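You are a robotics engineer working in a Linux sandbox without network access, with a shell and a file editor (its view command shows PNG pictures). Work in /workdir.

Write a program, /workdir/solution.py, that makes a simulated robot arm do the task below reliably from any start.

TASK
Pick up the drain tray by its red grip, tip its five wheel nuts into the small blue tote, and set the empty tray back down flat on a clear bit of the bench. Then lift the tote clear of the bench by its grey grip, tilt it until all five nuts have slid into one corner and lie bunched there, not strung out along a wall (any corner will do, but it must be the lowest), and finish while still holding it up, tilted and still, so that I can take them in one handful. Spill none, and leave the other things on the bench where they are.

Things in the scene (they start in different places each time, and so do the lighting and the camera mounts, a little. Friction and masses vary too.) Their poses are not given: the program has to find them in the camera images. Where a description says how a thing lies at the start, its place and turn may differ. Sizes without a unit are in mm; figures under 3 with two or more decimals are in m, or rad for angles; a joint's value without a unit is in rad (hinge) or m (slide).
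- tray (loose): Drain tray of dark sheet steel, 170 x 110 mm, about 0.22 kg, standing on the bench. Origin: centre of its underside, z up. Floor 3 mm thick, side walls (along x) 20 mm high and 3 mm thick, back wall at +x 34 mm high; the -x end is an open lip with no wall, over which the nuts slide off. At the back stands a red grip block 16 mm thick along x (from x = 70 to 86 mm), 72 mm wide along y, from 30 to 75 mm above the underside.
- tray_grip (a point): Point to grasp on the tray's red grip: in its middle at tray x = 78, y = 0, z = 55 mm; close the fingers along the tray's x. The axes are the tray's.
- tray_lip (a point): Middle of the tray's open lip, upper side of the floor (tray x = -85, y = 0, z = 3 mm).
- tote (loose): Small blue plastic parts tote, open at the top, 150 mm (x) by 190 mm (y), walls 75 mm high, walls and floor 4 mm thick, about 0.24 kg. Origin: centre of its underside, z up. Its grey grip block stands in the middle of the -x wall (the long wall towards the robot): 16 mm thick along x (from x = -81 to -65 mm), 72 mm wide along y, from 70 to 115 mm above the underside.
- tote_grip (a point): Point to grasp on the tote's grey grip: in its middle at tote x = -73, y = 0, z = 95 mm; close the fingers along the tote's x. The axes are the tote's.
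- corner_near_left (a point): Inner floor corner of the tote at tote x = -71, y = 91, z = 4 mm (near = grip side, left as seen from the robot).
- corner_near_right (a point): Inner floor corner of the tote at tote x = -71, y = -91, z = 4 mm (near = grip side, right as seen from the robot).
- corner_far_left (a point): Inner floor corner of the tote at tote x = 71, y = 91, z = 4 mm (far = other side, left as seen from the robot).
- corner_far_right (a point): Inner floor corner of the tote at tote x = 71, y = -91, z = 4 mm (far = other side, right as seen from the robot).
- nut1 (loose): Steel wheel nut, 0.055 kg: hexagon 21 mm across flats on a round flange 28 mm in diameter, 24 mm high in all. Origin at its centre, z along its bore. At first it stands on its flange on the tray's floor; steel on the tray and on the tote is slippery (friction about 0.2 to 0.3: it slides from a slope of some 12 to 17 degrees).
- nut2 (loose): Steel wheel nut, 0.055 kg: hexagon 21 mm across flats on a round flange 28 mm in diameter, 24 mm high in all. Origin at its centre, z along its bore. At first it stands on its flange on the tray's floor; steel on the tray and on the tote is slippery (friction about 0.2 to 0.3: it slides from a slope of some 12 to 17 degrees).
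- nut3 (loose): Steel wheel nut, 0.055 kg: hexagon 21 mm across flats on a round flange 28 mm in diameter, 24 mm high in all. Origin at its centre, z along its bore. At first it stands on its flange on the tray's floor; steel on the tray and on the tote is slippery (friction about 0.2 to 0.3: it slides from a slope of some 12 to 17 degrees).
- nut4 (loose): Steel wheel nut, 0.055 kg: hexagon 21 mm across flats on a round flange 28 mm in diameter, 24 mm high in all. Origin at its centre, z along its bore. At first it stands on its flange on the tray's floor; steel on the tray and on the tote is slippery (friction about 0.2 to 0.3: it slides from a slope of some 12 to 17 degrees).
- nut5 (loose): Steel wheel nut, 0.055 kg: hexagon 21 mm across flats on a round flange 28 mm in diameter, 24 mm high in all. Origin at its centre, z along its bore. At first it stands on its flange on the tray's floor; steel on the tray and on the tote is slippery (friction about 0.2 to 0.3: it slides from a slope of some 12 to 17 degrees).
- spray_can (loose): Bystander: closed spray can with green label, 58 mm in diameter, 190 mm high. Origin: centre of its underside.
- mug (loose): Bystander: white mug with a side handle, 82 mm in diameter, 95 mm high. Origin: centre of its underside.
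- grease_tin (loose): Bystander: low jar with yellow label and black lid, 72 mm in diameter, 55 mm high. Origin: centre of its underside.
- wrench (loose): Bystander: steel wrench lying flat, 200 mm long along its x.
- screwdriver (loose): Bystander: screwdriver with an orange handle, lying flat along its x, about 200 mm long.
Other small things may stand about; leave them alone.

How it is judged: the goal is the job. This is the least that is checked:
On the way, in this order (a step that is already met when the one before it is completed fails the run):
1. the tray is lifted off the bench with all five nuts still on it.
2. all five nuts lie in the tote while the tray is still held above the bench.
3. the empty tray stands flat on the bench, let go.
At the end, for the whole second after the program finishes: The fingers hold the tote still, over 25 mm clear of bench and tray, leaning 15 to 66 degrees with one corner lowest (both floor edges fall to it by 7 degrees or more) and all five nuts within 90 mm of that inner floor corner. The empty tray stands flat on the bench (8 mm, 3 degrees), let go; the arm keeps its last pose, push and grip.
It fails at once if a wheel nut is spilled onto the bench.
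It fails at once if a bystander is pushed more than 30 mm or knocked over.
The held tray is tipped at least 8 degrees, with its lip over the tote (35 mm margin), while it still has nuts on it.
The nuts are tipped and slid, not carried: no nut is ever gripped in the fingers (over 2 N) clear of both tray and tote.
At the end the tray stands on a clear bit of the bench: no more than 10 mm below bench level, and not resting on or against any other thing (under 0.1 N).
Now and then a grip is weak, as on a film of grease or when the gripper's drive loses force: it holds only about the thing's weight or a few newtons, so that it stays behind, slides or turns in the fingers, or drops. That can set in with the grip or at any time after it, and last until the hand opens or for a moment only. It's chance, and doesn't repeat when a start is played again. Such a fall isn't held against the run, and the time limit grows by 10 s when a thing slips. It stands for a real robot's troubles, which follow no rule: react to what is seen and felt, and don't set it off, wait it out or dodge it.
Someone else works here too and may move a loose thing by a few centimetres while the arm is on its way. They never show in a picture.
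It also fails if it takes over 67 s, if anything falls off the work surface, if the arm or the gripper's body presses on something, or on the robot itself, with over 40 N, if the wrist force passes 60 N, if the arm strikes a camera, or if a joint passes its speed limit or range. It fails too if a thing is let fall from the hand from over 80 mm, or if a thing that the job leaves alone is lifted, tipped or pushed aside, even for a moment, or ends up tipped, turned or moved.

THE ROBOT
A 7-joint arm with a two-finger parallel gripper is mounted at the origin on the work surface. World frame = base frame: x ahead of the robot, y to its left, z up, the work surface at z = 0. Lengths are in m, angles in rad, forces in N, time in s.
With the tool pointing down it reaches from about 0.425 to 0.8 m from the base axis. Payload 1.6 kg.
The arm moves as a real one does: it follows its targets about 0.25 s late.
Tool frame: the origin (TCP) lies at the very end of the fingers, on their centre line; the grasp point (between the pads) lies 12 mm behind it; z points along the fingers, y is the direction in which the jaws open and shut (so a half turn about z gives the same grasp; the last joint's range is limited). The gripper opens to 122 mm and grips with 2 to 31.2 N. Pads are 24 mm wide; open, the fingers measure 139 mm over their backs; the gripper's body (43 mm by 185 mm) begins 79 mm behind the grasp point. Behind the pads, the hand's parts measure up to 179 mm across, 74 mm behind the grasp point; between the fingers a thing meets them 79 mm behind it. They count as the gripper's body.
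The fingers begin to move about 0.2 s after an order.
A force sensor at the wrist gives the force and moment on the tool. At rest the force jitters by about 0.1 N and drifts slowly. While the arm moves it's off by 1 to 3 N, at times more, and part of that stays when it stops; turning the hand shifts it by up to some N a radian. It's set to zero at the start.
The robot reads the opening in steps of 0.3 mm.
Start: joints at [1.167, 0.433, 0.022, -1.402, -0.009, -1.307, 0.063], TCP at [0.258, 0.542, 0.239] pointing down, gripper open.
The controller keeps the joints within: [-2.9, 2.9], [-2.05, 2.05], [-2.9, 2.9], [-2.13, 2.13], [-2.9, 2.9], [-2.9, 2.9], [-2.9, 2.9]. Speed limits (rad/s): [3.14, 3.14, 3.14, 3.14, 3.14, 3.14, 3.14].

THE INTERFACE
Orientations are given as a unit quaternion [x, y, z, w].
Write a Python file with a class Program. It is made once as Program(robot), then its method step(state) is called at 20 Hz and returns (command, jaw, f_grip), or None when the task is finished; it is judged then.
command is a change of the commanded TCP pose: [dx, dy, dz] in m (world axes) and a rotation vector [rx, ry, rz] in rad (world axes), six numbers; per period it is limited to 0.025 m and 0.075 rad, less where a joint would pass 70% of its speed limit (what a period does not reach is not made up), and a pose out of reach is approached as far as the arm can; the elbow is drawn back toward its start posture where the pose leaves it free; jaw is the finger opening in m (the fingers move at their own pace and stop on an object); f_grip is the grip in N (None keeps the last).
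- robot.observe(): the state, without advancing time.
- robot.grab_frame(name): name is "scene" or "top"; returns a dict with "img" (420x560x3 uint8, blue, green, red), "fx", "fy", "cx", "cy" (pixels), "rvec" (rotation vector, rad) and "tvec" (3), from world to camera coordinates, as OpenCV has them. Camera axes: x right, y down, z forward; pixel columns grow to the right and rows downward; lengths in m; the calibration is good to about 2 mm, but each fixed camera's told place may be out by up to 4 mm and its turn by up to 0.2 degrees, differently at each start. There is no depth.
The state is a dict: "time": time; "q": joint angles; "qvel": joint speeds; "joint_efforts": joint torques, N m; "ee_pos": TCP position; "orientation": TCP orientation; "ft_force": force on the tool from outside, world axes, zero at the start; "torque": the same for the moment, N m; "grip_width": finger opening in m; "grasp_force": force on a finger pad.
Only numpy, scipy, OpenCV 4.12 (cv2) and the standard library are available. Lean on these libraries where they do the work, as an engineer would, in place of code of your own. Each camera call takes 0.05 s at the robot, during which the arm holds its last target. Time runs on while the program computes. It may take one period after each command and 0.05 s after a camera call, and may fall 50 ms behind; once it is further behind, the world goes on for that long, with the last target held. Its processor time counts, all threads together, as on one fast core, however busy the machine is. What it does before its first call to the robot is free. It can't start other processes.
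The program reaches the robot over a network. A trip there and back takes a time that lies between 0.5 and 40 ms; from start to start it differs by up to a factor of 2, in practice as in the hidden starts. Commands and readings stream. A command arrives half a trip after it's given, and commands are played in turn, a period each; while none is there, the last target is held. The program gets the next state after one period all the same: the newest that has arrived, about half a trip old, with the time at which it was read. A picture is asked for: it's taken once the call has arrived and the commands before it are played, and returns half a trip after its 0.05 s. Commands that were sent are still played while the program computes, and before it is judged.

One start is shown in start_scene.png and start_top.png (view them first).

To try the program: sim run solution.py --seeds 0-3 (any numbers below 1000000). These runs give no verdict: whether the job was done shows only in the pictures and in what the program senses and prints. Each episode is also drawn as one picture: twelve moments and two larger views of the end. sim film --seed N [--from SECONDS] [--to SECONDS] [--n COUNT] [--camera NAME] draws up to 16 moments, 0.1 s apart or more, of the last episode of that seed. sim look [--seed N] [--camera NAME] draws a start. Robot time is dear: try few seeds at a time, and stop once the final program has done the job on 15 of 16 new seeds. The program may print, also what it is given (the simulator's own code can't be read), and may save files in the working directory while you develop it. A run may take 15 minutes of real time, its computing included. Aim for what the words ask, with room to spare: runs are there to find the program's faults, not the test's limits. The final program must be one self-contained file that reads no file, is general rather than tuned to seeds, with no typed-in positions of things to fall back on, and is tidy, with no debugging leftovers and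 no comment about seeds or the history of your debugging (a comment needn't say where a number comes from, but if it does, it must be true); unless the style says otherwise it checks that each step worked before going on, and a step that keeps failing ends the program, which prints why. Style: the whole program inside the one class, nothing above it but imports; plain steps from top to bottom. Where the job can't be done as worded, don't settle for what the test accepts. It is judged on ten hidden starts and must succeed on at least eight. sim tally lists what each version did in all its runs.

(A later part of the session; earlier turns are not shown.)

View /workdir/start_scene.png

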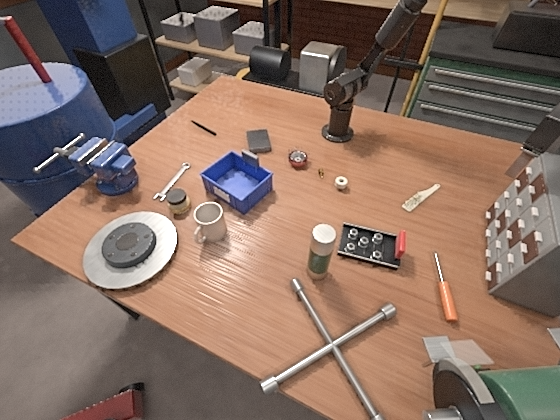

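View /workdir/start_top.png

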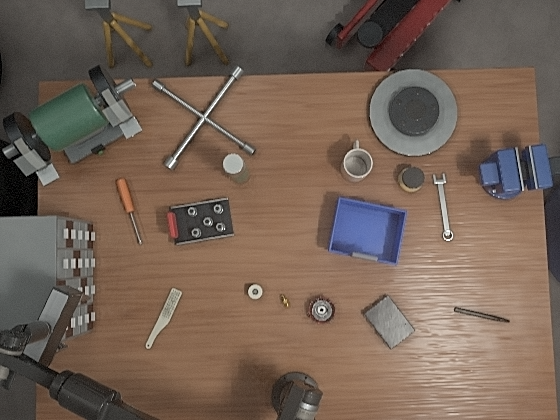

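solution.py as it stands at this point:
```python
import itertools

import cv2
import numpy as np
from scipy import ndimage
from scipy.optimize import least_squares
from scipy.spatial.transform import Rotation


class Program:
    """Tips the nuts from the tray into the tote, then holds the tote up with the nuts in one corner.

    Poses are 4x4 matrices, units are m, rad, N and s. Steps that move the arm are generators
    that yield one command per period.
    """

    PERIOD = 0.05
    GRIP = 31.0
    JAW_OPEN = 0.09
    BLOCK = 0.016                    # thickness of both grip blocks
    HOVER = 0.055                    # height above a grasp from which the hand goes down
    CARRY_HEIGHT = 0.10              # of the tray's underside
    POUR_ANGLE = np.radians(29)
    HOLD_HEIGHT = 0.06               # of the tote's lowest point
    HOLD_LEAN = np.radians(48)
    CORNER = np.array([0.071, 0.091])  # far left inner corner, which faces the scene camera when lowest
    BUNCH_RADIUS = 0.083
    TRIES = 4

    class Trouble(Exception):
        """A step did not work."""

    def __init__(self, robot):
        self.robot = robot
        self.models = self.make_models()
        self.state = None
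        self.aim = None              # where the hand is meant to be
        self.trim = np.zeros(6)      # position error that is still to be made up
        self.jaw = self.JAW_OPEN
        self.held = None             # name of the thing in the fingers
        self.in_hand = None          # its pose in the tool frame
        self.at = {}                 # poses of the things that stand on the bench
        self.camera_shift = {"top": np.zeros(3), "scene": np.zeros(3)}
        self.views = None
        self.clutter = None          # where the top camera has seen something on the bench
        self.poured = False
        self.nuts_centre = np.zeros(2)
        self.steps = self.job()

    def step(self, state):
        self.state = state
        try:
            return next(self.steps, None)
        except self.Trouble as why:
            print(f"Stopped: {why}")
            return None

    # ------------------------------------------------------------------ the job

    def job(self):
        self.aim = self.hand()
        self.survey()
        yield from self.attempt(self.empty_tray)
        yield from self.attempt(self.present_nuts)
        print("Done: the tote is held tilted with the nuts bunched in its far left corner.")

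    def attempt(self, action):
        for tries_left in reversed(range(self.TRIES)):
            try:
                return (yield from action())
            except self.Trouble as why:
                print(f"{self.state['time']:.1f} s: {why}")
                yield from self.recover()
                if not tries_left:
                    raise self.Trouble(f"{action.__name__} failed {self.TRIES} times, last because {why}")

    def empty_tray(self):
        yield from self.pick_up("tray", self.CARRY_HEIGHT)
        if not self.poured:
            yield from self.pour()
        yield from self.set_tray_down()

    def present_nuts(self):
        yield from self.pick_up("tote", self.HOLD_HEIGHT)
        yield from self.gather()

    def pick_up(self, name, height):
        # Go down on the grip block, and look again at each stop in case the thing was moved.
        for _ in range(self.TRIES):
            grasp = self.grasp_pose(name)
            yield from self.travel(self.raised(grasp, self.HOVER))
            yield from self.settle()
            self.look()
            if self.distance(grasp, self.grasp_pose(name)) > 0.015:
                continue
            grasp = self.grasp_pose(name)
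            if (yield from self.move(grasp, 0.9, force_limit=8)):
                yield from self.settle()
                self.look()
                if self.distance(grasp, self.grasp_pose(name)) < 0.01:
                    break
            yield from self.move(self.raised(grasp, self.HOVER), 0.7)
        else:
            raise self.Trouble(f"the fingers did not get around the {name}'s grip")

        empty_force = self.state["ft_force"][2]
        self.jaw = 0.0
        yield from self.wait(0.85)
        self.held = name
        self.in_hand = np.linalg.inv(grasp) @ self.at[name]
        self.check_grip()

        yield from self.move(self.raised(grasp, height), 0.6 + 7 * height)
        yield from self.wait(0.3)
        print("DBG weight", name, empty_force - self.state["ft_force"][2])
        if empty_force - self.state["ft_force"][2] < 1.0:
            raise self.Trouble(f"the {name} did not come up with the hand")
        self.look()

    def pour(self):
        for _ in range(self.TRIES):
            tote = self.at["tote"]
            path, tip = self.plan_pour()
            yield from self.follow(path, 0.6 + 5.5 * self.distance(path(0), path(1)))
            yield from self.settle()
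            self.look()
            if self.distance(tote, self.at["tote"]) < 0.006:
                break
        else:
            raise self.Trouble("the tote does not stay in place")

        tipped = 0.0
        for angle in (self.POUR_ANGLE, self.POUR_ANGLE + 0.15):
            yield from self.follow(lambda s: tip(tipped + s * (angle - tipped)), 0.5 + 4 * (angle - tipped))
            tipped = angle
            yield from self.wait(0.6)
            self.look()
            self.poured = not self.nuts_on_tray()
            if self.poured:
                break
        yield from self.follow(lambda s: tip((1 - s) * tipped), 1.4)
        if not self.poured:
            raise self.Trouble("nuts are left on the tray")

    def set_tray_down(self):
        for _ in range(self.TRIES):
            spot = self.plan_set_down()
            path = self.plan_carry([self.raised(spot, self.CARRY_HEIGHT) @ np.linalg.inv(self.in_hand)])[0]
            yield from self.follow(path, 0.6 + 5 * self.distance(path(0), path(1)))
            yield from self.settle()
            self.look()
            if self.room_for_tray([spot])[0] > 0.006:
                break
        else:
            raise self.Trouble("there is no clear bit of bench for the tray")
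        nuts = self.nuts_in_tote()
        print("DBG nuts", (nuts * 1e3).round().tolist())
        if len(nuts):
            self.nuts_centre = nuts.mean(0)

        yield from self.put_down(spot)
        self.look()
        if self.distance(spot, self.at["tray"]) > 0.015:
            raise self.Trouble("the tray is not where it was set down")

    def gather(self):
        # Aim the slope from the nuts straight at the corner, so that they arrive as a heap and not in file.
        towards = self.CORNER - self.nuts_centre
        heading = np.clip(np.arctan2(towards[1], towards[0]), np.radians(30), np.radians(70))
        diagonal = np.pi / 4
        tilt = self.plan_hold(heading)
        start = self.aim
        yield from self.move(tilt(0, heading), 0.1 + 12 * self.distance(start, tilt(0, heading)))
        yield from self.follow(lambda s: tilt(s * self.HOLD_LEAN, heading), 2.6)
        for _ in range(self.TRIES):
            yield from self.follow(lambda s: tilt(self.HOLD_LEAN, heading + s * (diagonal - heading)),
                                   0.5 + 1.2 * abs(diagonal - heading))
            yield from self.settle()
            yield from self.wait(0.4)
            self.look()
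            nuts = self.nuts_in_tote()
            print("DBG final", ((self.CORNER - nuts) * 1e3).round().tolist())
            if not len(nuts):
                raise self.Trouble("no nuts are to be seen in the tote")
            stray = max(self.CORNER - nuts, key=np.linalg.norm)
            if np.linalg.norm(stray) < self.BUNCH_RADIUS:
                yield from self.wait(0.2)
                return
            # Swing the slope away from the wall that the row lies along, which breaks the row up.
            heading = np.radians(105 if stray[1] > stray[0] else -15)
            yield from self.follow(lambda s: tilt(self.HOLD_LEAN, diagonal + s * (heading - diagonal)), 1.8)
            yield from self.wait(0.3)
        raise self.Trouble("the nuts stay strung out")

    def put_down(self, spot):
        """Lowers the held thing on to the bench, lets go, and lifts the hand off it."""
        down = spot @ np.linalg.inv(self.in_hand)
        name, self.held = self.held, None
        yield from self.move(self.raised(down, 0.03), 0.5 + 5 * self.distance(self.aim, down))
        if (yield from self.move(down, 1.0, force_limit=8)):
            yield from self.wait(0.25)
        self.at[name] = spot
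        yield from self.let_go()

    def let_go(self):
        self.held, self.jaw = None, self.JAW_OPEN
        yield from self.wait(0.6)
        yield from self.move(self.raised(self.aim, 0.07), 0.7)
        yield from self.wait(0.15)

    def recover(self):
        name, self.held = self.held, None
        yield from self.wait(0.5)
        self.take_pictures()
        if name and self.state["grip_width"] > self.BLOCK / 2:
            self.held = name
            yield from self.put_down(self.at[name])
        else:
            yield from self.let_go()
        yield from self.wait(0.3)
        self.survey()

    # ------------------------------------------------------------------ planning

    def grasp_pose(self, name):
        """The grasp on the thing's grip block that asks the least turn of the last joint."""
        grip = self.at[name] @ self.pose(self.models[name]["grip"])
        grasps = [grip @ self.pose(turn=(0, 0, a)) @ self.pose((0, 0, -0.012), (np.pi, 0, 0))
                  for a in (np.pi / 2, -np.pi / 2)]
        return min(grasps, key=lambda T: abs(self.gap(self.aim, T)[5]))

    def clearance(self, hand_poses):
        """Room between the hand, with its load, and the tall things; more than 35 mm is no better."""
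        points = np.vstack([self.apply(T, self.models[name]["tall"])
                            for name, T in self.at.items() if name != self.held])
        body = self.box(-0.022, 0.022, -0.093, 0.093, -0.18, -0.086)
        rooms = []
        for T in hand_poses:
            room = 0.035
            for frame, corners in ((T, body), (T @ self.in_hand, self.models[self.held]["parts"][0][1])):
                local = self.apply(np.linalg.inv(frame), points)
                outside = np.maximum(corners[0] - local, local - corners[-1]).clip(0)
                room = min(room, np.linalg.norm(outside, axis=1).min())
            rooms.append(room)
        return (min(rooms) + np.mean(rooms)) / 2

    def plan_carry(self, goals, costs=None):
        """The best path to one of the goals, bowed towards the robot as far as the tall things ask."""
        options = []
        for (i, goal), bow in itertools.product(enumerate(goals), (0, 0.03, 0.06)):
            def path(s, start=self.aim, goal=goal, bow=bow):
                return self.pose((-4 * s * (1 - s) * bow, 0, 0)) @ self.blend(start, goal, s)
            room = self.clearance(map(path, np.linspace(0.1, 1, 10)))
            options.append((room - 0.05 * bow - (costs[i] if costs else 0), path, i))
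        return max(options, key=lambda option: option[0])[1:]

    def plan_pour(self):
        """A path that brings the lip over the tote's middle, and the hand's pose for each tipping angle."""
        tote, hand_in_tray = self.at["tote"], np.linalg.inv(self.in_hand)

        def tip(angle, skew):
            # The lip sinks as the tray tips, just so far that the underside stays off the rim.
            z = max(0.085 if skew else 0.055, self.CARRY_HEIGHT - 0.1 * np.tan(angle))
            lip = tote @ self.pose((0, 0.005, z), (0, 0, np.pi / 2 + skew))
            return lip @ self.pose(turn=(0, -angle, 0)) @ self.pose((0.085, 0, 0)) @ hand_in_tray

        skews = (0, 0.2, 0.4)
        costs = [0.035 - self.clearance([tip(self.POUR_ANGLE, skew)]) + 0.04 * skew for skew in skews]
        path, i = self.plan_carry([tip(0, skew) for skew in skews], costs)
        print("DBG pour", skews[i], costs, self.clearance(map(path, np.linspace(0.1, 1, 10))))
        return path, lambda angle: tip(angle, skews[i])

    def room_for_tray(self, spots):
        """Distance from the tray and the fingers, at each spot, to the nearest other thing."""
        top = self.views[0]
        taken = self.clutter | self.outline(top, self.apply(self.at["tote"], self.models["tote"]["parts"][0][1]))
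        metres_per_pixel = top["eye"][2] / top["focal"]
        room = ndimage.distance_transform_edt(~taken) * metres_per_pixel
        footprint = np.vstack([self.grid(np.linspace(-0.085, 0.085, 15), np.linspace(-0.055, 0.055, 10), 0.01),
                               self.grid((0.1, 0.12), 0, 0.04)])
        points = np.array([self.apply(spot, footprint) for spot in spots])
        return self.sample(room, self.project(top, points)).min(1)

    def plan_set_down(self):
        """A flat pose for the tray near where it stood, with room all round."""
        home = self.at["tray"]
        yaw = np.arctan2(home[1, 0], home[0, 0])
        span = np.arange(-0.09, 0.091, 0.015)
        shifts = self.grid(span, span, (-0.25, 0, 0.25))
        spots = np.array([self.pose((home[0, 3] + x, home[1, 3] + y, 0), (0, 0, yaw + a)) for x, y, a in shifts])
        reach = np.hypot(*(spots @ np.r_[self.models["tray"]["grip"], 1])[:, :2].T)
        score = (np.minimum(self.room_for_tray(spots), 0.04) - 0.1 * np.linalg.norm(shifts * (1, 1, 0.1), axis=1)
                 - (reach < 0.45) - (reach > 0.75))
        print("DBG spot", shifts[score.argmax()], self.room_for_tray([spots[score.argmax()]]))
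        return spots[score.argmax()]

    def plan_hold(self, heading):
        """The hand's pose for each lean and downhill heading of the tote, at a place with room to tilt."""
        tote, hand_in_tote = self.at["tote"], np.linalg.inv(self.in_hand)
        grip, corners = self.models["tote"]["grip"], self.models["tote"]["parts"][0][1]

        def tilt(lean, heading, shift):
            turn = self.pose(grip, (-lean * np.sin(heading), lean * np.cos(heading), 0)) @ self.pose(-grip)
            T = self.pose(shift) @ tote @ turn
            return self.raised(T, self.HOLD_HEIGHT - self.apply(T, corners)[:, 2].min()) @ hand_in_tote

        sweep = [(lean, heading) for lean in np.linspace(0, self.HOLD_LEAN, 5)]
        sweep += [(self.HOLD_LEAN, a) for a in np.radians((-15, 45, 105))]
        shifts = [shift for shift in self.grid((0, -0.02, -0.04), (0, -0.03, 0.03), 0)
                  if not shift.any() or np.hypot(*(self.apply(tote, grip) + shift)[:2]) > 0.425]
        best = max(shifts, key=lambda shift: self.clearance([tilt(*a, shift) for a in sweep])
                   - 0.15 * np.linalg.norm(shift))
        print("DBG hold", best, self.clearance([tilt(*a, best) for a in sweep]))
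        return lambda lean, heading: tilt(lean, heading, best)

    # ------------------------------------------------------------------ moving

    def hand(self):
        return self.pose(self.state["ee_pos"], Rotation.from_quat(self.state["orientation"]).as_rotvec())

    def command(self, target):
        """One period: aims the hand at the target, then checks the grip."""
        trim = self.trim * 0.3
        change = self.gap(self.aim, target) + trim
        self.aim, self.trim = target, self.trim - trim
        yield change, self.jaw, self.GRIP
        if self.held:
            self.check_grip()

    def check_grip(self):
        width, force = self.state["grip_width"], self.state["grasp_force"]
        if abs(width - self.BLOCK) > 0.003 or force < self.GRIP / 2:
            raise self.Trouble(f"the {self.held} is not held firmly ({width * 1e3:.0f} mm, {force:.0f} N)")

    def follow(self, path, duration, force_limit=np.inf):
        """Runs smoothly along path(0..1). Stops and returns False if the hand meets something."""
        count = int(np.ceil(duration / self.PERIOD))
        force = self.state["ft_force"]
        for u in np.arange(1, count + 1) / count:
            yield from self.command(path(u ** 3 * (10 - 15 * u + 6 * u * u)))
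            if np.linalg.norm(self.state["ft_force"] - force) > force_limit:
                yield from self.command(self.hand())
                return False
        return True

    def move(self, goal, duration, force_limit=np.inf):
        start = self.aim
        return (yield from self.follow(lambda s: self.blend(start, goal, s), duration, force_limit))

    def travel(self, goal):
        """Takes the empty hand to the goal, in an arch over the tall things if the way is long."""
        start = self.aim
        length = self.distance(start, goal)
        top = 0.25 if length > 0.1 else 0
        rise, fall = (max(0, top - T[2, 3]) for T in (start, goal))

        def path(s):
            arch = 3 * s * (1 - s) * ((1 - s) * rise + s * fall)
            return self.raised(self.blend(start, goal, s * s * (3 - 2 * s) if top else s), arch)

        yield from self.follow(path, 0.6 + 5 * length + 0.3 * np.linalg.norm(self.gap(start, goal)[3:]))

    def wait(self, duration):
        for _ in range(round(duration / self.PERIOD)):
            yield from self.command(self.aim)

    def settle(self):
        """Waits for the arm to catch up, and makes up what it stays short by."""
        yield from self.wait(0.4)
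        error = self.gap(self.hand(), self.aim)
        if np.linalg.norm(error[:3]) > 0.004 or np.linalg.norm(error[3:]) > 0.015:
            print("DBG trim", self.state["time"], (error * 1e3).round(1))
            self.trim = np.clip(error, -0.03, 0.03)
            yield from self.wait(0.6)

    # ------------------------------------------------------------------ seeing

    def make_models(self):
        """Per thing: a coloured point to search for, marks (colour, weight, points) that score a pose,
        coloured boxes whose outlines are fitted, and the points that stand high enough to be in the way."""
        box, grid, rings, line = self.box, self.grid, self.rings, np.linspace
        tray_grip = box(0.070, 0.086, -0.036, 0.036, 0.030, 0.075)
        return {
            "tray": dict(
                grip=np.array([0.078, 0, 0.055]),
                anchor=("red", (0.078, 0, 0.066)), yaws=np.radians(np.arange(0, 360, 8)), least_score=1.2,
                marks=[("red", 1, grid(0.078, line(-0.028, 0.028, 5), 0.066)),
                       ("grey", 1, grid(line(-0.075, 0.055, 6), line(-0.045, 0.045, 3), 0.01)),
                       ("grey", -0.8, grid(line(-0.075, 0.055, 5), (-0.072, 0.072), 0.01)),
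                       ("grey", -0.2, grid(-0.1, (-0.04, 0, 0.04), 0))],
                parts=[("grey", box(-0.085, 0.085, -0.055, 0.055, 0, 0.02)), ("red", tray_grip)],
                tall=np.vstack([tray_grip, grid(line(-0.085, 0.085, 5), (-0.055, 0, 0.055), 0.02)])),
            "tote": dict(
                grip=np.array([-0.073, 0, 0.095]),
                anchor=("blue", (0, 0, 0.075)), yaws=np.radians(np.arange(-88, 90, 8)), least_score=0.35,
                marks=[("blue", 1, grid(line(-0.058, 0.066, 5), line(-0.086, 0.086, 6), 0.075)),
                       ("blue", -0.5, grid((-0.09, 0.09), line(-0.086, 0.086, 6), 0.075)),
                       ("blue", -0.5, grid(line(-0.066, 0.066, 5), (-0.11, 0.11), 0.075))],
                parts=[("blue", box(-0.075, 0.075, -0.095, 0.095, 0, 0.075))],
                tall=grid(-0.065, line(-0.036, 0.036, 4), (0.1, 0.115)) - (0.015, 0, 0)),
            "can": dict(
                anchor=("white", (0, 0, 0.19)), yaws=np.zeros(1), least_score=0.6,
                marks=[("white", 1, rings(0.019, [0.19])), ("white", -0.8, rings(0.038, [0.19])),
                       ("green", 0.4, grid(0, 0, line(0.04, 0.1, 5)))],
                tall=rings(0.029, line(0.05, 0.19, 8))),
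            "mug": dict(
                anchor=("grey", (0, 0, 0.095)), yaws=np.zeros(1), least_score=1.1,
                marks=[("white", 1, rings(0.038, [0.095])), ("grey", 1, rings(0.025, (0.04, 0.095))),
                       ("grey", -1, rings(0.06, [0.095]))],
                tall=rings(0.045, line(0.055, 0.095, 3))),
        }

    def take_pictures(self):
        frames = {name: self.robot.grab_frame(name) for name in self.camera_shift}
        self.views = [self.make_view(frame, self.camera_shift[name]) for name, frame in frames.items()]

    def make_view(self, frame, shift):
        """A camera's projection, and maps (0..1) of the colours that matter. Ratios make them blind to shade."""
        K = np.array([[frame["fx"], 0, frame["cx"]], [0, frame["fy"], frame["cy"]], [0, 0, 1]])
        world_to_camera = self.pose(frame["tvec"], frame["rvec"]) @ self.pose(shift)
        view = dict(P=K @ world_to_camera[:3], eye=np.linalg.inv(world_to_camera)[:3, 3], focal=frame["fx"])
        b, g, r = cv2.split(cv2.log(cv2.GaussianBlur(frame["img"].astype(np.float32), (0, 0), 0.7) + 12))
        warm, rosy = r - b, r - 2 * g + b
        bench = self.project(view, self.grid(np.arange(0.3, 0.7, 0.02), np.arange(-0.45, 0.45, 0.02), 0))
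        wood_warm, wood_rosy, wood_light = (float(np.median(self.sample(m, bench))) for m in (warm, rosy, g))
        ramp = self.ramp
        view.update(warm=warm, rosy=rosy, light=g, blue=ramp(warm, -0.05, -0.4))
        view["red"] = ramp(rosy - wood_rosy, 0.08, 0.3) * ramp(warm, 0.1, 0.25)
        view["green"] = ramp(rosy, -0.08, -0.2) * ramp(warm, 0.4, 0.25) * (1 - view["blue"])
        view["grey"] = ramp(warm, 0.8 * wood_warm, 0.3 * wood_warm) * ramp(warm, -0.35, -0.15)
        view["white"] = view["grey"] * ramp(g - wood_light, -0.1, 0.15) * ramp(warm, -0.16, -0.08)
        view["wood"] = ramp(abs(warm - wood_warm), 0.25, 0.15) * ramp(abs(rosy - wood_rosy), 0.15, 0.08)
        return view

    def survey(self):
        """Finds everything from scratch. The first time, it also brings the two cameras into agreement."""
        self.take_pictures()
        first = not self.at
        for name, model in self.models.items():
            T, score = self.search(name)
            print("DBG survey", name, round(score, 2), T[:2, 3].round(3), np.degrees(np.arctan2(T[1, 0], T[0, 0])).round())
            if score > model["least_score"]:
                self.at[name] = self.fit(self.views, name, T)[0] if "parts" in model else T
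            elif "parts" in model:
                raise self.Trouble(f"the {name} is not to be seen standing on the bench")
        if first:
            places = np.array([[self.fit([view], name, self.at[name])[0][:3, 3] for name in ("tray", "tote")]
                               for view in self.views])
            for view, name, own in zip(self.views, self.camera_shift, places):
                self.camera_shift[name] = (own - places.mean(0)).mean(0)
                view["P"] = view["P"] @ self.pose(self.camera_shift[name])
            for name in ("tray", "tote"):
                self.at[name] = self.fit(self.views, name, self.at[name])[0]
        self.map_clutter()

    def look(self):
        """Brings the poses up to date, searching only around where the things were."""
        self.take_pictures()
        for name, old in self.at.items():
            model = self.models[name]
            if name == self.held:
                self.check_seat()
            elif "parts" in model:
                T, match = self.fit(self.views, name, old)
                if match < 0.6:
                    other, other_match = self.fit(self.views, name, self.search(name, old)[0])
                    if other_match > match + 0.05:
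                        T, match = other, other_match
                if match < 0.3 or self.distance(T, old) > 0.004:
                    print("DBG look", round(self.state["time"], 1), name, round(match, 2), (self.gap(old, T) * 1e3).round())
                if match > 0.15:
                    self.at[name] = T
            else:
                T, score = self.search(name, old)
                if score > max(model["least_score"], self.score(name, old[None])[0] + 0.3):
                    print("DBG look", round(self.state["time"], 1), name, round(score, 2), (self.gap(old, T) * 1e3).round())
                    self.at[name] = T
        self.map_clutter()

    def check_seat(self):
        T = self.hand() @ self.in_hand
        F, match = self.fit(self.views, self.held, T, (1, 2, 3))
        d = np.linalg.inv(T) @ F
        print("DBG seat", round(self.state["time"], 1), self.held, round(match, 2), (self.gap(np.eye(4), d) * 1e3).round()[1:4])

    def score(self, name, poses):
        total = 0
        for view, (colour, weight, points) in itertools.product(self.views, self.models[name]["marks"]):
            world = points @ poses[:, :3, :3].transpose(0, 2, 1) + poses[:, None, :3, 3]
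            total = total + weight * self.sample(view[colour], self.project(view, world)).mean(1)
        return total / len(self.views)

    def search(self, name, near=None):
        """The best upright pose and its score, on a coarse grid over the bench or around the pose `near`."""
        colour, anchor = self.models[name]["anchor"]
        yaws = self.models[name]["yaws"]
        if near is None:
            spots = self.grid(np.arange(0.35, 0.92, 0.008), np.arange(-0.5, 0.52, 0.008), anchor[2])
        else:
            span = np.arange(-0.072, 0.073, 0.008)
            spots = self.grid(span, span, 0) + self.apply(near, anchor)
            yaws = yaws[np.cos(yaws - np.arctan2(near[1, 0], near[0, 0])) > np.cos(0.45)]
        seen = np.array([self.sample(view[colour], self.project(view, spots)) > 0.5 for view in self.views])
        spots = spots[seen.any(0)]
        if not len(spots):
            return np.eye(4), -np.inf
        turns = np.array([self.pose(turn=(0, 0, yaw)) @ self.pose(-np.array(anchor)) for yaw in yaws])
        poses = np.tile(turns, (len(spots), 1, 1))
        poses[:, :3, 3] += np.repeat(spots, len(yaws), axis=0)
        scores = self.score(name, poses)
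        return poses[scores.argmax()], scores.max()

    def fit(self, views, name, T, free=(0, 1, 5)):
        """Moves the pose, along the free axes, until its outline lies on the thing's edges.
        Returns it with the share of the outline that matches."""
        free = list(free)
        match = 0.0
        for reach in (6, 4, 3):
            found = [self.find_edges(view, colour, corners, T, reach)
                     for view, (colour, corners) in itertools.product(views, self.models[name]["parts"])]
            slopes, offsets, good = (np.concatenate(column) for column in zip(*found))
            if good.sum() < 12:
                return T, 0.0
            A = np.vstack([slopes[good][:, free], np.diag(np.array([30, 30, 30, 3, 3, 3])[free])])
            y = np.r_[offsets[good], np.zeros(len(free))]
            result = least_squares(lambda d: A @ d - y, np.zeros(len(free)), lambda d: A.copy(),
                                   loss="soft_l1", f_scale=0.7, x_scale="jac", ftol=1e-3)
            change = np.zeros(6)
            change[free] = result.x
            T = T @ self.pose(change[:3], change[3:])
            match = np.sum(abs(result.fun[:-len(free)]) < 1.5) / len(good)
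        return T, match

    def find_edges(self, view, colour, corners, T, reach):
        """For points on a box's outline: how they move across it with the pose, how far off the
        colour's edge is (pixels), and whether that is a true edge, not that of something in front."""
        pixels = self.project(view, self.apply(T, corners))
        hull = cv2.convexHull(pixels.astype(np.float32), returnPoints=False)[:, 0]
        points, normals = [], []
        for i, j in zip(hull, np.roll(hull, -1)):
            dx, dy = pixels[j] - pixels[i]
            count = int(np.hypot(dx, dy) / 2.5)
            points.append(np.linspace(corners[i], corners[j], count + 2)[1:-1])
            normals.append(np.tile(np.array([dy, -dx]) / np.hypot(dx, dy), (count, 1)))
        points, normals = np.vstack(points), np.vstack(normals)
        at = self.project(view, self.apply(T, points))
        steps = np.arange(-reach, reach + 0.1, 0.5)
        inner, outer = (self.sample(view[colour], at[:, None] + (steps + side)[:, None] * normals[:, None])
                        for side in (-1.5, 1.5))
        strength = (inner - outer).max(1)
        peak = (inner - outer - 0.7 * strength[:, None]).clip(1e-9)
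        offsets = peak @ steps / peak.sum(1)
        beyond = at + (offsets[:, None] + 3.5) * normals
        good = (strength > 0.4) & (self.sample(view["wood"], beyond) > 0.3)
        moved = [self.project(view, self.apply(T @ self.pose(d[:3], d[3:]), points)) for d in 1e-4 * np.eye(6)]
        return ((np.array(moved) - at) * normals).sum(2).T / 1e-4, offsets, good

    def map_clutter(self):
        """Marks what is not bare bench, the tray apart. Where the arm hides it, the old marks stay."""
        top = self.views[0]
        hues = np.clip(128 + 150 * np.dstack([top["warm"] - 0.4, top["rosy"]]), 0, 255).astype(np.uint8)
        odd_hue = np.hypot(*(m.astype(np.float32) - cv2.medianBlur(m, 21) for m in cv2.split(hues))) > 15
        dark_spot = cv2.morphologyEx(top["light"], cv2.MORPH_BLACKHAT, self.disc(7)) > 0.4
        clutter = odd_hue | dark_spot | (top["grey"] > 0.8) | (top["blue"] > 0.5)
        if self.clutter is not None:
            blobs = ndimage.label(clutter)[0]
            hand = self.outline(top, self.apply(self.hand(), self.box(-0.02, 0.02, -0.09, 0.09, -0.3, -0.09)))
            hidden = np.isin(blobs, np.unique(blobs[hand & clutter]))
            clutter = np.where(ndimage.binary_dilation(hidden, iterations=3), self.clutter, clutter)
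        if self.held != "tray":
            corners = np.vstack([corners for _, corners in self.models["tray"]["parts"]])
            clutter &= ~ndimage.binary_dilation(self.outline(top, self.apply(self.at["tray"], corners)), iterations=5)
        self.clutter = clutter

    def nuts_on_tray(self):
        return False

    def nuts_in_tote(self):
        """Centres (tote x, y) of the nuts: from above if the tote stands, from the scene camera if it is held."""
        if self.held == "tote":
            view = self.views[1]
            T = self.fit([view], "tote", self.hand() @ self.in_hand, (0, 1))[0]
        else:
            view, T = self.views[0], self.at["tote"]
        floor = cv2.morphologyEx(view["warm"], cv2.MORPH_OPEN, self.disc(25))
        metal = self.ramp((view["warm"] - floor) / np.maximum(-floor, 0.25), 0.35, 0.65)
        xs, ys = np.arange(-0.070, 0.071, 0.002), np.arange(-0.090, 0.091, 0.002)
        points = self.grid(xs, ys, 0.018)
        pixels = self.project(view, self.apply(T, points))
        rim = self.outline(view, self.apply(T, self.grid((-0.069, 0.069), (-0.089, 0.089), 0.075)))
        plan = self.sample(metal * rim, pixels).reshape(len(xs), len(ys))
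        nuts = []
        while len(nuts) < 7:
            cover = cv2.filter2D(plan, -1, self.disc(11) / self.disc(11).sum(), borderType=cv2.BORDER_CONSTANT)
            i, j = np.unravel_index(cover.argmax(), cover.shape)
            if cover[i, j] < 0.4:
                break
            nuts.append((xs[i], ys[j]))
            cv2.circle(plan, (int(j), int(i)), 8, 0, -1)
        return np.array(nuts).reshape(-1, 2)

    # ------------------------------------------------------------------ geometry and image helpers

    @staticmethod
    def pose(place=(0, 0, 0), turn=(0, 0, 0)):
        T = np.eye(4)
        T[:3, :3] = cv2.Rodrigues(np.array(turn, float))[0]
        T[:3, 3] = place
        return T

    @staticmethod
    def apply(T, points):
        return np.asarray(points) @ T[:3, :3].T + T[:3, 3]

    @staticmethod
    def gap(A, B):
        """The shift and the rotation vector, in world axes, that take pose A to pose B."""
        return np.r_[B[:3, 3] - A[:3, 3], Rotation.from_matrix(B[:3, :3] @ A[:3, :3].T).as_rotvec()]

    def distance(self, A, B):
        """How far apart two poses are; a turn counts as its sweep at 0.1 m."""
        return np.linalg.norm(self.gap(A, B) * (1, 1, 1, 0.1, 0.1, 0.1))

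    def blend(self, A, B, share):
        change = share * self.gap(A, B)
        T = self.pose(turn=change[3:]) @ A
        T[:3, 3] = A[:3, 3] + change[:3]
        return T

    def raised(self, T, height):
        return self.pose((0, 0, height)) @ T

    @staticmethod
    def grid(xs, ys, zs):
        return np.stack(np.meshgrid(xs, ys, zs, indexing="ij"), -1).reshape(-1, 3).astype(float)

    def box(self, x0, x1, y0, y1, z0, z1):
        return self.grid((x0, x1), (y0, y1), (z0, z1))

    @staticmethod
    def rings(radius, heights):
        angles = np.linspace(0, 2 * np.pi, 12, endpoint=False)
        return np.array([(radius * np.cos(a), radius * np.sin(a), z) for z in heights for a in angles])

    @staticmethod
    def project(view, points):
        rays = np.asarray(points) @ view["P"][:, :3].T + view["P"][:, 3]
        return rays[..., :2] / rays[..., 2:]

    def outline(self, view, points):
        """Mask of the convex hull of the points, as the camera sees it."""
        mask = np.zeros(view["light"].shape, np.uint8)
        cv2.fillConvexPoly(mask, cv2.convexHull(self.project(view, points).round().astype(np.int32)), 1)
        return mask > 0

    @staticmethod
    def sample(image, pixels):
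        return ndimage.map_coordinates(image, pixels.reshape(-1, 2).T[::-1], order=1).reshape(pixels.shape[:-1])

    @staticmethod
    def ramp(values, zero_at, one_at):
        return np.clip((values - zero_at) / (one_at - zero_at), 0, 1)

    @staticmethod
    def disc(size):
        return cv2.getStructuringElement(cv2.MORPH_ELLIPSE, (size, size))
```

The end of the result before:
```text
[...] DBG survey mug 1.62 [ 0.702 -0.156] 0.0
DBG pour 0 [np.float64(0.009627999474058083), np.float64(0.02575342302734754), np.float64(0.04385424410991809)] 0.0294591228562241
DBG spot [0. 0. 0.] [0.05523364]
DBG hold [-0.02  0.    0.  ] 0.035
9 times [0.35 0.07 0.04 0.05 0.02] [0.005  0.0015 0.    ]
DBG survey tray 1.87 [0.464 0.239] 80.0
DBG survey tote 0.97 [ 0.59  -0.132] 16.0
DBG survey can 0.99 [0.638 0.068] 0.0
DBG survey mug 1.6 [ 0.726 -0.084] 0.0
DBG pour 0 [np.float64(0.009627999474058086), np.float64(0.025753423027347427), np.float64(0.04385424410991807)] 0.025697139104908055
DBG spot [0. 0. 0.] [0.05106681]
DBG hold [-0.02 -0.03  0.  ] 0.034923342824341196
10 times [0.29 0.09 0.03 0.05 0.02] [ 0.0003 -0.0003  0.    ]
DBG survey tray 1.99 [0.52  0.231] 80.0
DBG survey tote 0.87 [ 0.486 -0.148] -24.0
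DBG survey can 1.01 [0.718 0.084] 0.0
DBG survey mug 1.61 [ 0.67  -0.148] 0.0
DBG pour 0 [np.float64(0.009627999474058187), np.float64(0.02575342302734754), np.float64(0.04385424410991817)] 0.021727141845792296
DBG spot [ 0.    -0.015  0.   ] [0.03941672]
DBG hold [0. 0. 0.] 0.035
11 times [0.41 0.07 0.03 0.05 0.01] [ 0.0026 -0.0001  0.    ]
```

```bash
cd /workdir; sed -i 's/spots = spots\[seen.any(0)\]/spots = spots[seen.all(0) if near is None else seen.any(0)]/; s/print("DBG pour", skews\[i\], costs,/print("DBG pour", skews[i],/' solution.py
cat > go.sh <<'E'
cat solution.py wrap.txt > dev.py; sim run dev.py --seeds $1
E
time sh go.sh 1-8 | grep -v "DBG survey"
```

```text
seed 1: stopped at 77.00 s: out of time (77.0 s, 1.1 s of it while the program computed)
  peaks (forces smoothed over 0.04 s; joint_speed as a share of its limit): {'wrist_N': 6.32, 'joint_speed': 0.53}
  printed:
    log 3
    DBG trim 3.8667 [-2.3  2.1 -5.5  7.1  7.4 -1.4]
    DBG weight tray 5.435956180153074
    DBG seat 8.6 tray 0.62 [ -3.  -1. -38.]
    DBG pour 0 0.023843994381065645
    DBG seat 11.6 tray 0.17 [ -2. -12. 278.]
    DBG seat 14.9 tray 0.13 [  2.  -3. 193.]
    DBG spot [-0.015  0.     0.   ] [0.04682583]
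    DBG seat 19.1 tray 0.64 [ -3.  -1. -56.]
    DBG nuts [[-10.0, -70.0], [18.0, -62.0], [-36.0, -76.0], [46.0, -74.0], [-58.0, -66.0]]
    DBG weight tote 5.54688132642985
    DBG seat 30.7 tote 0.63 [ 1. -1. 65.]
    DBG hold [-0.02  0.    0.  ] 0.034636799841945246
    DBG seat 35.4 tote 0.65 [  1.   0. -10.]
    DBG final [[119.0, 77.0], [117.0, 105.0], [95.0, 91.0], [73.0, 77.0], [67.0, 103.0], [51.0, 21.0], [25.0, 17.0]]
    DBG seat 40.2 tote 0.64 [  1.   1. -11.]
    DBG final [[115.0, 79.0], [105.0, 105.0], [89.0, 83.0], [71.0, 103.0], [63.0, 77.0], [41.0, 19.0], [23.0, 39.0]]
    DBG seat 45.0 tote 0.64 [  1.   1. -10.]
    DBG final [[115.0, 79.0], [105.0, 105.0], [89.0, 83.0], [71.0, 103.0], [63.0, 77.0], [41.0, 19.0], [23.0, 39.0]]
    DBG seat 49.8 tote 0.64 [  1.   1. -10.]
    DBG final [[117.0, 103.0], [111.0, 77.0], [91.0, 101.0], [79.0, 77.0], [65.0, 103.0], [41.0, 19.0], [23.0, 39.0]]
    52.0 s: the nuts stay strung out
    DBG weight tote 5.6641426183745365
    DBG seat 62.4 tote 0.62 [ 1. -1. 54.]
    DBG hold [-0.02  0.    0.  ] 0.034070818121044066
    DBG seat 67.2 tote 0.64 [ 1.  0. -9.]
    DBG final [[117.0, 81.0], [105.0, 105.0], [91.0, 79.0], [79.0, 103.0], [65.0, 77.0], [41.0, 23.0], [21.0, 39.0]]
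    DBG seat 72.0 tote 0.63 [  1.   0. -11.]
    DBG final [[113.0, 105.0], [113.0, 77.0], [91.0, 91.0], [69.0, 77.0], [63.0, 103.0], [43.0, 19.0], [23.0, 37.0]]
    DBG seat 76.8 tote 0.64 [  1.   0. -12.]
    DBG final [[117.0, 79.0], [105.0, 103.0], [91.0, 77.0], [79.0, 101.0], [63.0, 79.0], [41.0, 21.0], [19.0, 37.0]]
seed 2: stopped at 72.79 s: the arm or the gripper's body pressed on something with over 40 N (arm upper2 on table_c0) (72.79 s, 1.03 s of it while the program computed)
  peaks (forces smoothed over 0.04 s; joint_speed as a share of its limit): {'wrist_N': 11.66, 'joint_speed': 0.7}
  printed:
    log 4
    DBG trim 3.6 [ -2.1   2.2  -4.9  11.7   2.2 -10.6]
    DBG weight tray 5.539946828094802
    DBG seat 8.3 tray 0.6 [  -2.    4. -129.]
    DBG pour 0 0.020219377675646365
    DBG seat 10.8 tray 0.29 [  -4.    6. -122.]
    DBG look 10.8 tote 0.46 [ 0. -8.  0.  0.  0. 64.]
    DBG pour 0 0.025086286540041428
    DBG seat 12.1 tray 0.27 [  -4.    5. -119.]
    DBG seat 15.4 tray 0.12 [  -9.    5. -239.]
    DBG look 15.4 tote 0.34 [  1.  -7.   0.   0.   0. -15.]
    DBG spot [0. 0. 0.] [0.0550478]
    DBG seat 19.1 tray 0.61 [  -2.    5. -126.]
    DBG nuts [[14.0, -70.0], [-26.0, -72.0], [-26.0, -46.0], [38.0, -76.0], [22.0, -46.0], [-4.0, -76.0]]
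    DBG weight tote 5.271355104695984
    DBG seat 30.1 tote 0.54 [ -1.  -5. -20.]
    DBG hold [-0.02  0.    0.  ] 0.035
    DBG seat 34.9 tote 0.71 [ 4. -6. -2.]
    DBG final [[113.0, 21.0], [103.0, 47.0], [87.0, 25.0], [45.0, 15.0], [27.0, 35.0], [15.0, 59.0], [15.0, 11.0]]
    DBG seat 39.7 tote 0.71 [ 4. -6.  1.]
    DBG final [[107.0, 27.0], [95.0, 51.0], [43.0, 15.0], [19.0, 23.0], [17.0, 65.0], [15.0, 93.0], [85.0, 23.0]]
    DBG seat 44.5 tote 0.71 [ 4. -6. -0.]
    DBG final [[115.0, 21.0], [107.0, 49.0], [43.0, 15.0], [17.0, 37.0], [15.0, 93.0], [15.0, 65.0], [89.0, 27.0]]
    DBG seat 49.3 tote 0.7 [ 4. -6. -0.]
    DBG final [[113.0, 27.0], [101.0, 51.0], [43.0, 15.0], [17.0, 37.0], [15.0, 93.0], [15.0, 65.0], [87.0, 25.0]]
    51.5 s: the nuts stay strung out
    DBG trim 59.3417 [  -0.4    0.    -2.2    2.9    0.2 -191.4]
    DBG look 59.9 tote 0.17 [  3.  -1.   0.   0.   0. -10.]
    DBG trim 61.3417 [ 1.000e-01 -4.000e-01  2.000e-01 -9.000e-01  1.000e-01 -1.613e+02]
    DBG look 61.9 tote 0.2 [-4. 42.  0.  0.  0.  8.]
    DBG trim 64.0 [   0.2    1.5    0.4    1.6   -0.8 -131.2]
    DBG look 64.6 tote 0.2 [ -0.  -0.   0.   0.   0. -10.]
    DBG trim 66.0 [  -0.2   -1.1   -0.5   -0.4    0.5 -101.8]
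    DBG look 66.6 tote 0.2 [0. 0. 0. 0. 0. 5.]
    67.6 s: the tote is not held firmly (0 mm, 0 N)
    DBG trim 72.65 [-3.000e-01  6.600e+00 -5.600e+00 -4.800e+00  7.500e+00 -4.019e+02]
seed 3: stopped at 67.00 s: out of time (67.0 s, 0.69 s of it while the program computed)
  peaks (forces smoothed over 0.04 s; joint_speed as a share of its limit): {'wrist_N': 5.95, 'joint_speed': 0.6}; upsets: ['tote was moved 25 mm at 10.0 s']
  printed:
    log 2
    DBG trim 4.2083 [-2.1  2.2 -5.1  7.4  6.5 -1.4]
    DBG weight tray 5.239062043752433
    DBG seat 8.9 tray 0.62 [ -3.   2. -99.]
    DBG pour 0 0.029320356315930964
    DBG seat 11.0 tray 0.22 [-2. -1. 83.]
    DBG look 11.0 tote 0.54 [-14.  20.   0.   0.   0.   5.]
    DBG pour 0 0.028276963624784515
    DBG seat 12.3 tray 0.21 [ -4.   5. -83.]
    DBG seat 15.6 tray 0.11 [-2.  3. 69.]
    DBG look 15.6 tote 0.57 [ -2.  -8.   0.   0.   0. -10.]
    DBG spot [-0.015  0.     0.   ] [0.04042879]
    DBG seat 18.9 tray 0.64 [  -4.    4. -102.]
    DBG nuts [[8.0, -72.0], [-32.0, -38.0], [36.0, -74.0], [0.0, -30.0], [-46.0, -78.0]]
    DBG weight tote 5.216083464018228
    DBG seat 29.8 tote 0.66 [ -0.   0. -18.]
    DBG hold [0. 0. 0.] 0.035
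    DBG seat 34.3 tote 0.61 [ 5. -1. 11.]
    DBG final [[125.0, 109.0], [103.0, 95.0], [53.0, 21.0], [31.0, 37.0], [19.0, 13.0], [81.0, 109.0], [127.0, 81.0]]
    DBG seat 39.1 tote 0.63 [ 5. -1. 11.]
    DBG final [[123.0, 107.0], [111.0, 83.0], [95.0, 107.0], [25.0, 23.0], [85.0, 23.0], [51.0, 21.0], [113.0, 23.0]]
    DBG seat 43.9 tote 0.61 [ 5. -1. 10.]
    DBG final [[123.0, 109.0], [93.0, 109.0], [17.0, 13.0], [129.0, 83.0], [23.0, 53.0], [133.0, 13.0], [41.0, 17.0]]
    DBG seat 48.7 tote 0.6 [ 5. -1. 11.]
    DBG final [[123.0, 107.0], [97.0, 105.0], [17.0, 13.0], [129.0, 81.0], [23.0, 53.0], [43.0, 17.0], [133.0, 13.0]]
    50.9 s: the nuts stay strung out
    DBG weight tote 5.183521984320744
    DBG seat 60.9 tote 0.66 [ -1.   0. -20.]
    DBG hold [0. 0. 0.] 0.035
    DBG seat 65.5 tote 0.62 [ 6. -1. 16.]
    DBG final [[125.0, 107.0], [85.0, 107.0], [19.0, 13.0], [35.0, 35.0], [131.0, 81.0], [11.0, 39.0], [45.0, 11.0]]
seed 4: stopped at 67.00 s: out of time (67.0 s, 0.94 s of it while the program computed)
  peaks (forces smoothed over 0.04 s; joint_speed as a share of its limit): {'wrist_N': 6.28, 'joint_speed': 0.58}
  printed:
    log 1
    DBG trim 3.3167 [-2.2  2.  -6.1  8.4  6.5 -1.5]
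    DBG weight tray 4.683829589342169
    DBG seat 8.0 tray 0.52 [  -5.   -0. -303.]
    DBG pour 0 0.0187668023929282
    DBG seat 11.3 tray 0.19 [  -2.   10. -125.]
    DBG look 11.3 tote 0.47 [ -2. -11.   0.   0.   0.  89.]
    DBG pour 0 0.024792977507503294
    DBG seat 12.6 tray 0.19 [  2.  16. 153.]
    DBG seat 15.9 tray 0.15 [  4.   6. 223.]
    DBG look 15.9 tote 0.38 [-2. -5.  0.  0.  0. -3.]
    DBG spot [0. 0. 0.] [0.04065455]
    DBG seat 20.4 tray 0.6 [  -5.   -3. -341.]
    DBG nuts [[6.0, -78.0], [-26.0, -78.0], [-34.0, -34.0], [22.0, -34.0], [30.0, -76.0]]
    DBG weight tote 5.201532252866378
    DBG seat 32.2 tote 0.46 [-0. -4. 13.]
    DBG hold [0. 0. 0.] 0.035
    DBG seat 36.8 tote 0.56 [ 4. -6. -2.]
    DBG final [[95.0, 139.0], [83.0, 115.0], [69.0, 143.0], [59.0, 107.0], [37.0, 39.0], [15.0, 57.0], [17.0, 27.0]]
    DBG seat 41.6 tote 0.58 [ 5. -6.  6.]
    DBG final [[85.0, 137.0], [77.0, 111.0], [59.0, 143.0], [53.0, 103.0], [99.0, 115.0], [107.0, 149.0], [55.0, 125.0]]
    DBG seat 46.4 tote 0.58 [ 5. -6.  7.]
    DBG final [[85.0, 137.0], [73.0, 113.0], [59.0, 143.0], [97.0, 113.0], [51.0, 117.0], [107.0, 149.0], [127.0, 29.0]]
    DBG seat 51.2 tote 0.56 [ 5. -6.  8.]
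    DBG final [[85.0, 137.0], [73.0, 113.0], [59.0, 143.0], [97.0, 113.0], [51.0, 117.0], [107.0, 147.0], [127.0, 29.0]]
    53.5 s: the nuts stay strung out
    DBG weight tote 4.976604029108035
    DBG seat 63.4 tote 0.48 [-1. -4. 10.]
    DBG hold [0. 0. 0.] 0.035
seed 5: stopped at 67.00 s: out of time (67.0 s, 0.46 s of it while the program computed)
  peaks (forces smoothed over 0.04 s; joint_speed as a share of its limit): {'wrist_N': 6.63, 'joint_speed': 0.44}
  printed:
    log 5
    DBG trim 3.4 [-2.1  2.1 -5.1 10.9  3.6 -1.4]
    DBG weight tray 4.5041465573846695
    DBG seat 8.2 tray 0.53 [   0.    1. -114.]
    DBG pour 0 0.02415736151940489
    DBG seat 11.1 tray 0.22 [ -0.   2. -77.]
    DBG seat 14.4 tray 0.11 [ -7.   2. -12.]
    DBG look 14.4 tote 0.51 [-2. -5.  0.  0.  0. -6.]
    DBG spot [ 0.015 -0.015  0.   ] [0.04134269]
    DBG seat 18.4 tray 0.52 [  -0.    2. -111.]
    DBG nuts [[-36.0, -42.0], [-32.0, -74.0], [-4.0, -72.0], [28.0, -72.0], [22.0, -40.0]]
    DBG weight tote 5.031702297339806
    DBG seat 29.9 tote 0.67 [ 2.  1. 51.]
    DBG hold [0. 0. 0.] 0.035
    DBG seat 34.5 tote 0.7 [ 5. -4. 31.]
    DBG final [[127.0, 103.0], [127.0, 75.0], [105.0, 89.0], [53.0, 37.0], [33.0, 19.0], [19.0, 53.0], [85.0, 105.0]]
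    DBG seat 39.3 tote 0.74 [ 5. -4. 32.]
    DBG final [[129.0, 105.0], [129.0, 77.0], [107.0, 91.0], [27.0, 51.0], [21.0, 23.0], [87.0, 73.0], [87.0, 107.0]]
    DBG seat 44.1 tote 0.7 [ 5. -4. 30.]
    DBG final [[129.0, 105.0], [127.0, 77.0], [105.0, 97.0], [89.0, 75.0], [79.0, 101.0], [17.0, 33.0], [17.0, 93.0]]
    DBG seat 48.9 tote 0.7 [ 5. -4. 31.]
    DBG final [[129.0, 105.0], [127.0, 77.0], [105.0, 97.0], [89.0, 75.0], [79.0, 101.0], [17.0, 93.0], [17.0, 33.0]]
    51.1 s: the nuts stay strung out
    DBG weight tote 5.184876319464758
    DBG seat 61.1 tote 0.66 [ 3.  2. 46.]
    DBG hold [0. 0. 0.] 0.035
    DBG seat 65.7 tote 0.71 [ 6. -4. 34.]
    DBG final [[127.0, 105.0], [127.0, 77.0], [105.0, 91.0], [17.0, 93.0], [17.0, 33.0], [83.0, 105.0], [39.0, 13.0]]
seed 6: stopped at 67.00 s: out of time (67.0 s, 0.65 s of it while the program computed)
  peaks (forces smoothed over 0.04 s; joint_speed as a share of its limit): {'wrist_N': 6.24, 'joint_speed': 0.63}
  printed:
    log 6
    DBG trim 3.5333 [-2.2  2.1 -5.3  8.4  6.2 -1.4]
    DBG weight tray 4.6583001563405215
    DBG seat 8.2 tray 0.65 [ -2.   8. -82.]
    DBG pour 0 0.028670044572080767
    DBG seat 10.4 tray 0.28 [ -3.   8. -78.]
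    DBG seat 13.6 tray 0.12 [  1.   8. -57.]
    DBG look 13.6 tote 0.32 [  1.  -6.   0.   0.   0. -26.]
    DBG spot [0. 0. 0.] [0.05982261]
    DBG seat 17.0 tray 0.64 [ -3.   8. -76.]
    DBG nuts [[36.0, -40.0], [46.0, -72.0], [-34.0, -76.0], [16.0, -56.0], [-2.0, -34.0]]
    DBG weight tote 5.55496408520324
    DBG seat 28.1 tote 0.5 [ 1. -6.  7.]
    DBG hold [0. 0. 0.] 0.03439753545974862
    DBG seat 32.7 tote 0.51 [5. 0. 8.]
    DBG final [[49.0, 23.0], [23.0, 21.0], [85.0, 31.0], [87.0, 57.0], [109.0, 23.0], [15.0, 45.0], [73.0, 15.0]]
    DBG seat 37.5 tote 0.51 [5. 0. 3.]
    DBG final [[89.0, 29.0], [31.0, 23.0], [87.0, 55.0], [17.0, 45.0], [113.0, 21.0], [11.0, 17.0], [109.0, 47.0]]
    DBG seat 42.4 tote 0.48 [5. 0. 4.]
    DBG final [[93.0, 29.0], [21.0, 17.0], [87.0, 55.0], [15.0, 59.0], [115.0, 21.0], [41.0, 17.0], [15.0, 85.0]]
    DBG seat 47.2 tote 0.49 [5. 0. 4.]
    DBG final [[93.0, 29.0], [21.0, 17.0], [87.0, 55.0], [13.0, 61.0], [15.0, 87.0], [41.0, 17.0], [115.0, 21.0]]
    49.5 s: the nuts stay strung out
    DBG look 55.9 tote 0.45 [-0. 33.  0.  0.  0. -9.]
    DBG weight tote 5.910015149719072
    DBG seat 60.9 tote 0.51 [ 1. -6. -5.]
    DBG hold [-0.02  0.    0.  ] 0.035
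    DBG seat 65.8 tote 0.42 [ 6. -0. -6.]
    DBG final [[97.0, 25.0], [91.0, 53.0], [23.0, 15.0], [15.0, 61.0], [81.0, 73.0], [41.0, 15.0], [117.0, 19.0]]
seed 7: stopped at 67.00 s: out of time (67.0 s, 0.79 s of it while the program computed)
  peaks (forces smoothed over 0.04 s; joint_speed as a share of its limit): {'wrist_N': 6.55, 'joint_speed': 0.64}
  printed:
    log 7
    DBG trim 4.2667 [-2.   2.3 -4.4 11.7  1.9 -1.4]
    DBG weight tray 5.185072984154077
    DBG seat 8.9 tray 0.59 [  -2.    3. -103.]
    DBG pour 0 0.02492302663976309
    DBG seat 11.7 tray 0.15 [ -2.   7. -13.]
    DBG seat 15.0 tray 0.13 [-2. -2. 69.]
    DBG spot [-0.015  0.     0.25 ] [0.04547631]
    DBG seat 19.0 tray 0.62 [ -2.   3. -83.]
    DBG nuts [[-32.0, -74.0], [-4.0, -74.0], [-30.0, -42.0], [34.0, -36.0], [42.0, -72.0]]
    DBG weight tote 5.867615319600408
    DBG seat 30.6 tote 0.71 [ 2.  1. 23.]
    DBG hold [0. 0. 0.] 0.035
    DBG seat 35.2 tote 0.63 [ 7. -3. 30.]
    DBG final [[115.0, 129.0], [115.0, 101.0], [93.0, 115.0], [45.0, 39.0], [27.0, 19.0], [15.0, 43.0], [71.0, 129.0]]
    DBG seat 40.0 tote 0.6 [ 7. -3. 27.]
    DBG final [[115.0, 129.0], [115.0, 101.0], [93.0, 115.0], [61.0, 15.0], [111.0, 15.0], [71.0, 129.0], [71.0, 101.0]]
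    DBG seat 44.8 tote 0.61 [ 7. -2. 28.]
    DBG final [[115.0, 129.0], [115.0, 101.0], [93.0, 115.0], [113.0, 15.0], [71.0, 129.0], [65.0, 15.0], [37.0, 15.0]]
    DBG seat 49.6 tote 0.62 [ 7. -3. 28.]
    DBG final [[115.0, 129.0], [115.0, 101.0], [113.0, 15.0], [93.0, 115.0], [71.0, 129.0], [71.0, 101.0], [63.0, 15.0]]
    51.9 s: the nuts stay strung out
    DBG weight tote 5.827541564940907
    DBG seat 61.7 tote 0.7 [ 1.  1. 12.]
    DBG hold [0. 0. 0.] 0.035
    DBG seat 66.3 tote 0.6 [ 7. -2. 32.]
    DBG final [[117.0, 125.0], [115.0, 97.0], [93.0, 117.0], [75.0, 97.0], [109.0, 15.0], [63.0, 15.0], [35.0, 15.0]]
seed 8: ran (56.88 s, 0.86 s of it while the program computed)
  peaks (forces smoothed over 0.04 s; joint_speed as a share of its limit): {'wrist_N': 5.54, 'joint_speed': 0.59}
  printed:
    log 8
    DBG trim 3.775 [-2.2  2.1 -5.4  7.1  7.2 -1.4]
    DBG weight tray 5.159629285649692
    DBG seat 8.5 tray 0.65 [  -6.   -3. -349.]
    DBG pour 0 0.028821188225219986
    DBG seat 11.0 tray 0.22 [ -2.  10. -54.]
    DBG seat 14.3 tray 0.11 [ 1. 10. 98.]
    DBG look 14.3 tote 0.33 [ -0.  -8.   0.   0.   0. -20.]
    DBG spot [0. 0. 0.] [0.04841251]
    DBG seat 18.0 tray 0.58 [  -2.    7. -128.]
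    DBG nuts [[-28.0, -78.0], [2.0, -78.0], [20.0, -50.0], [-38.0, -32.0], [28.0, -76.0]]
    DBG weight tote 4.8110441339160115
    DBG seat 29.4 tote 0.4 [ 0. -3. 36.]
    DBG hold [0. 0. 0.] 0.035
    DBG seat 34.0 tote 0.44 [1. 2. 1.]
    DBG final [[75.0, 85.0], [75.0, 57.0], [41.0, 23.0], [125.0, 161.0], [57.0, 41.0], [99.0, 65.0], [19.0, 11.0]]
    DBG seat 38.9 tote 0.45 [1. 2. 1.]
    DBG final [[75.0, 87.0], [75.0, 59.0], [125.0, 163.0], [99.0, 79.0], [115.0, 57.0], [125.0, 13.0], [15.0, 25.0]]
    DBG seat 43.7 tote 0.45 [1. 2. 2.]
    DBG final [[75.0, 85.0], [77.0, 57.0], [19.0, 27.0], [125.0, 165.0], [125.0, 13.0], [101.0, 65.0], [111.0, 87.0]]
    DBG seat 48.5 tote 0.44 [ 1.  2. -0.]
    DBG final [[101.0, 67.0], [81.0, 85.0], [77.0, 57.0], [21.0, 25.0], [125.0, 165.0], [125.0, 13.0], [121.0, 51.0]]
    50.7 s: the nuts stay strung out
    Stopped: the tote is not to be seen standing on the bench
seed 1 drawn, picture: /workdir/pics/film_21_1.png
seed 2 drawn, picture: /workdir/pics/film_21_2.png
seed 3 drawn, picture: /workdir/pics/film_21_3.png
seed 4 drawn, picture: /workdir/pics/film_21_4.png
seed 5 drawn, picture: /workdir/pics/film_21_5.png
seed 6 drawn, picture: /workdir/pics/film_21_6.png
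seed 7 drawn, picture: /workdir/pics/film_21_7.png
seed 8 drawn, picture: /workdir/pics/film_21_8.png
8 run

real	5m3.508s
user	0m0.043s
sys	0m0.018s
```

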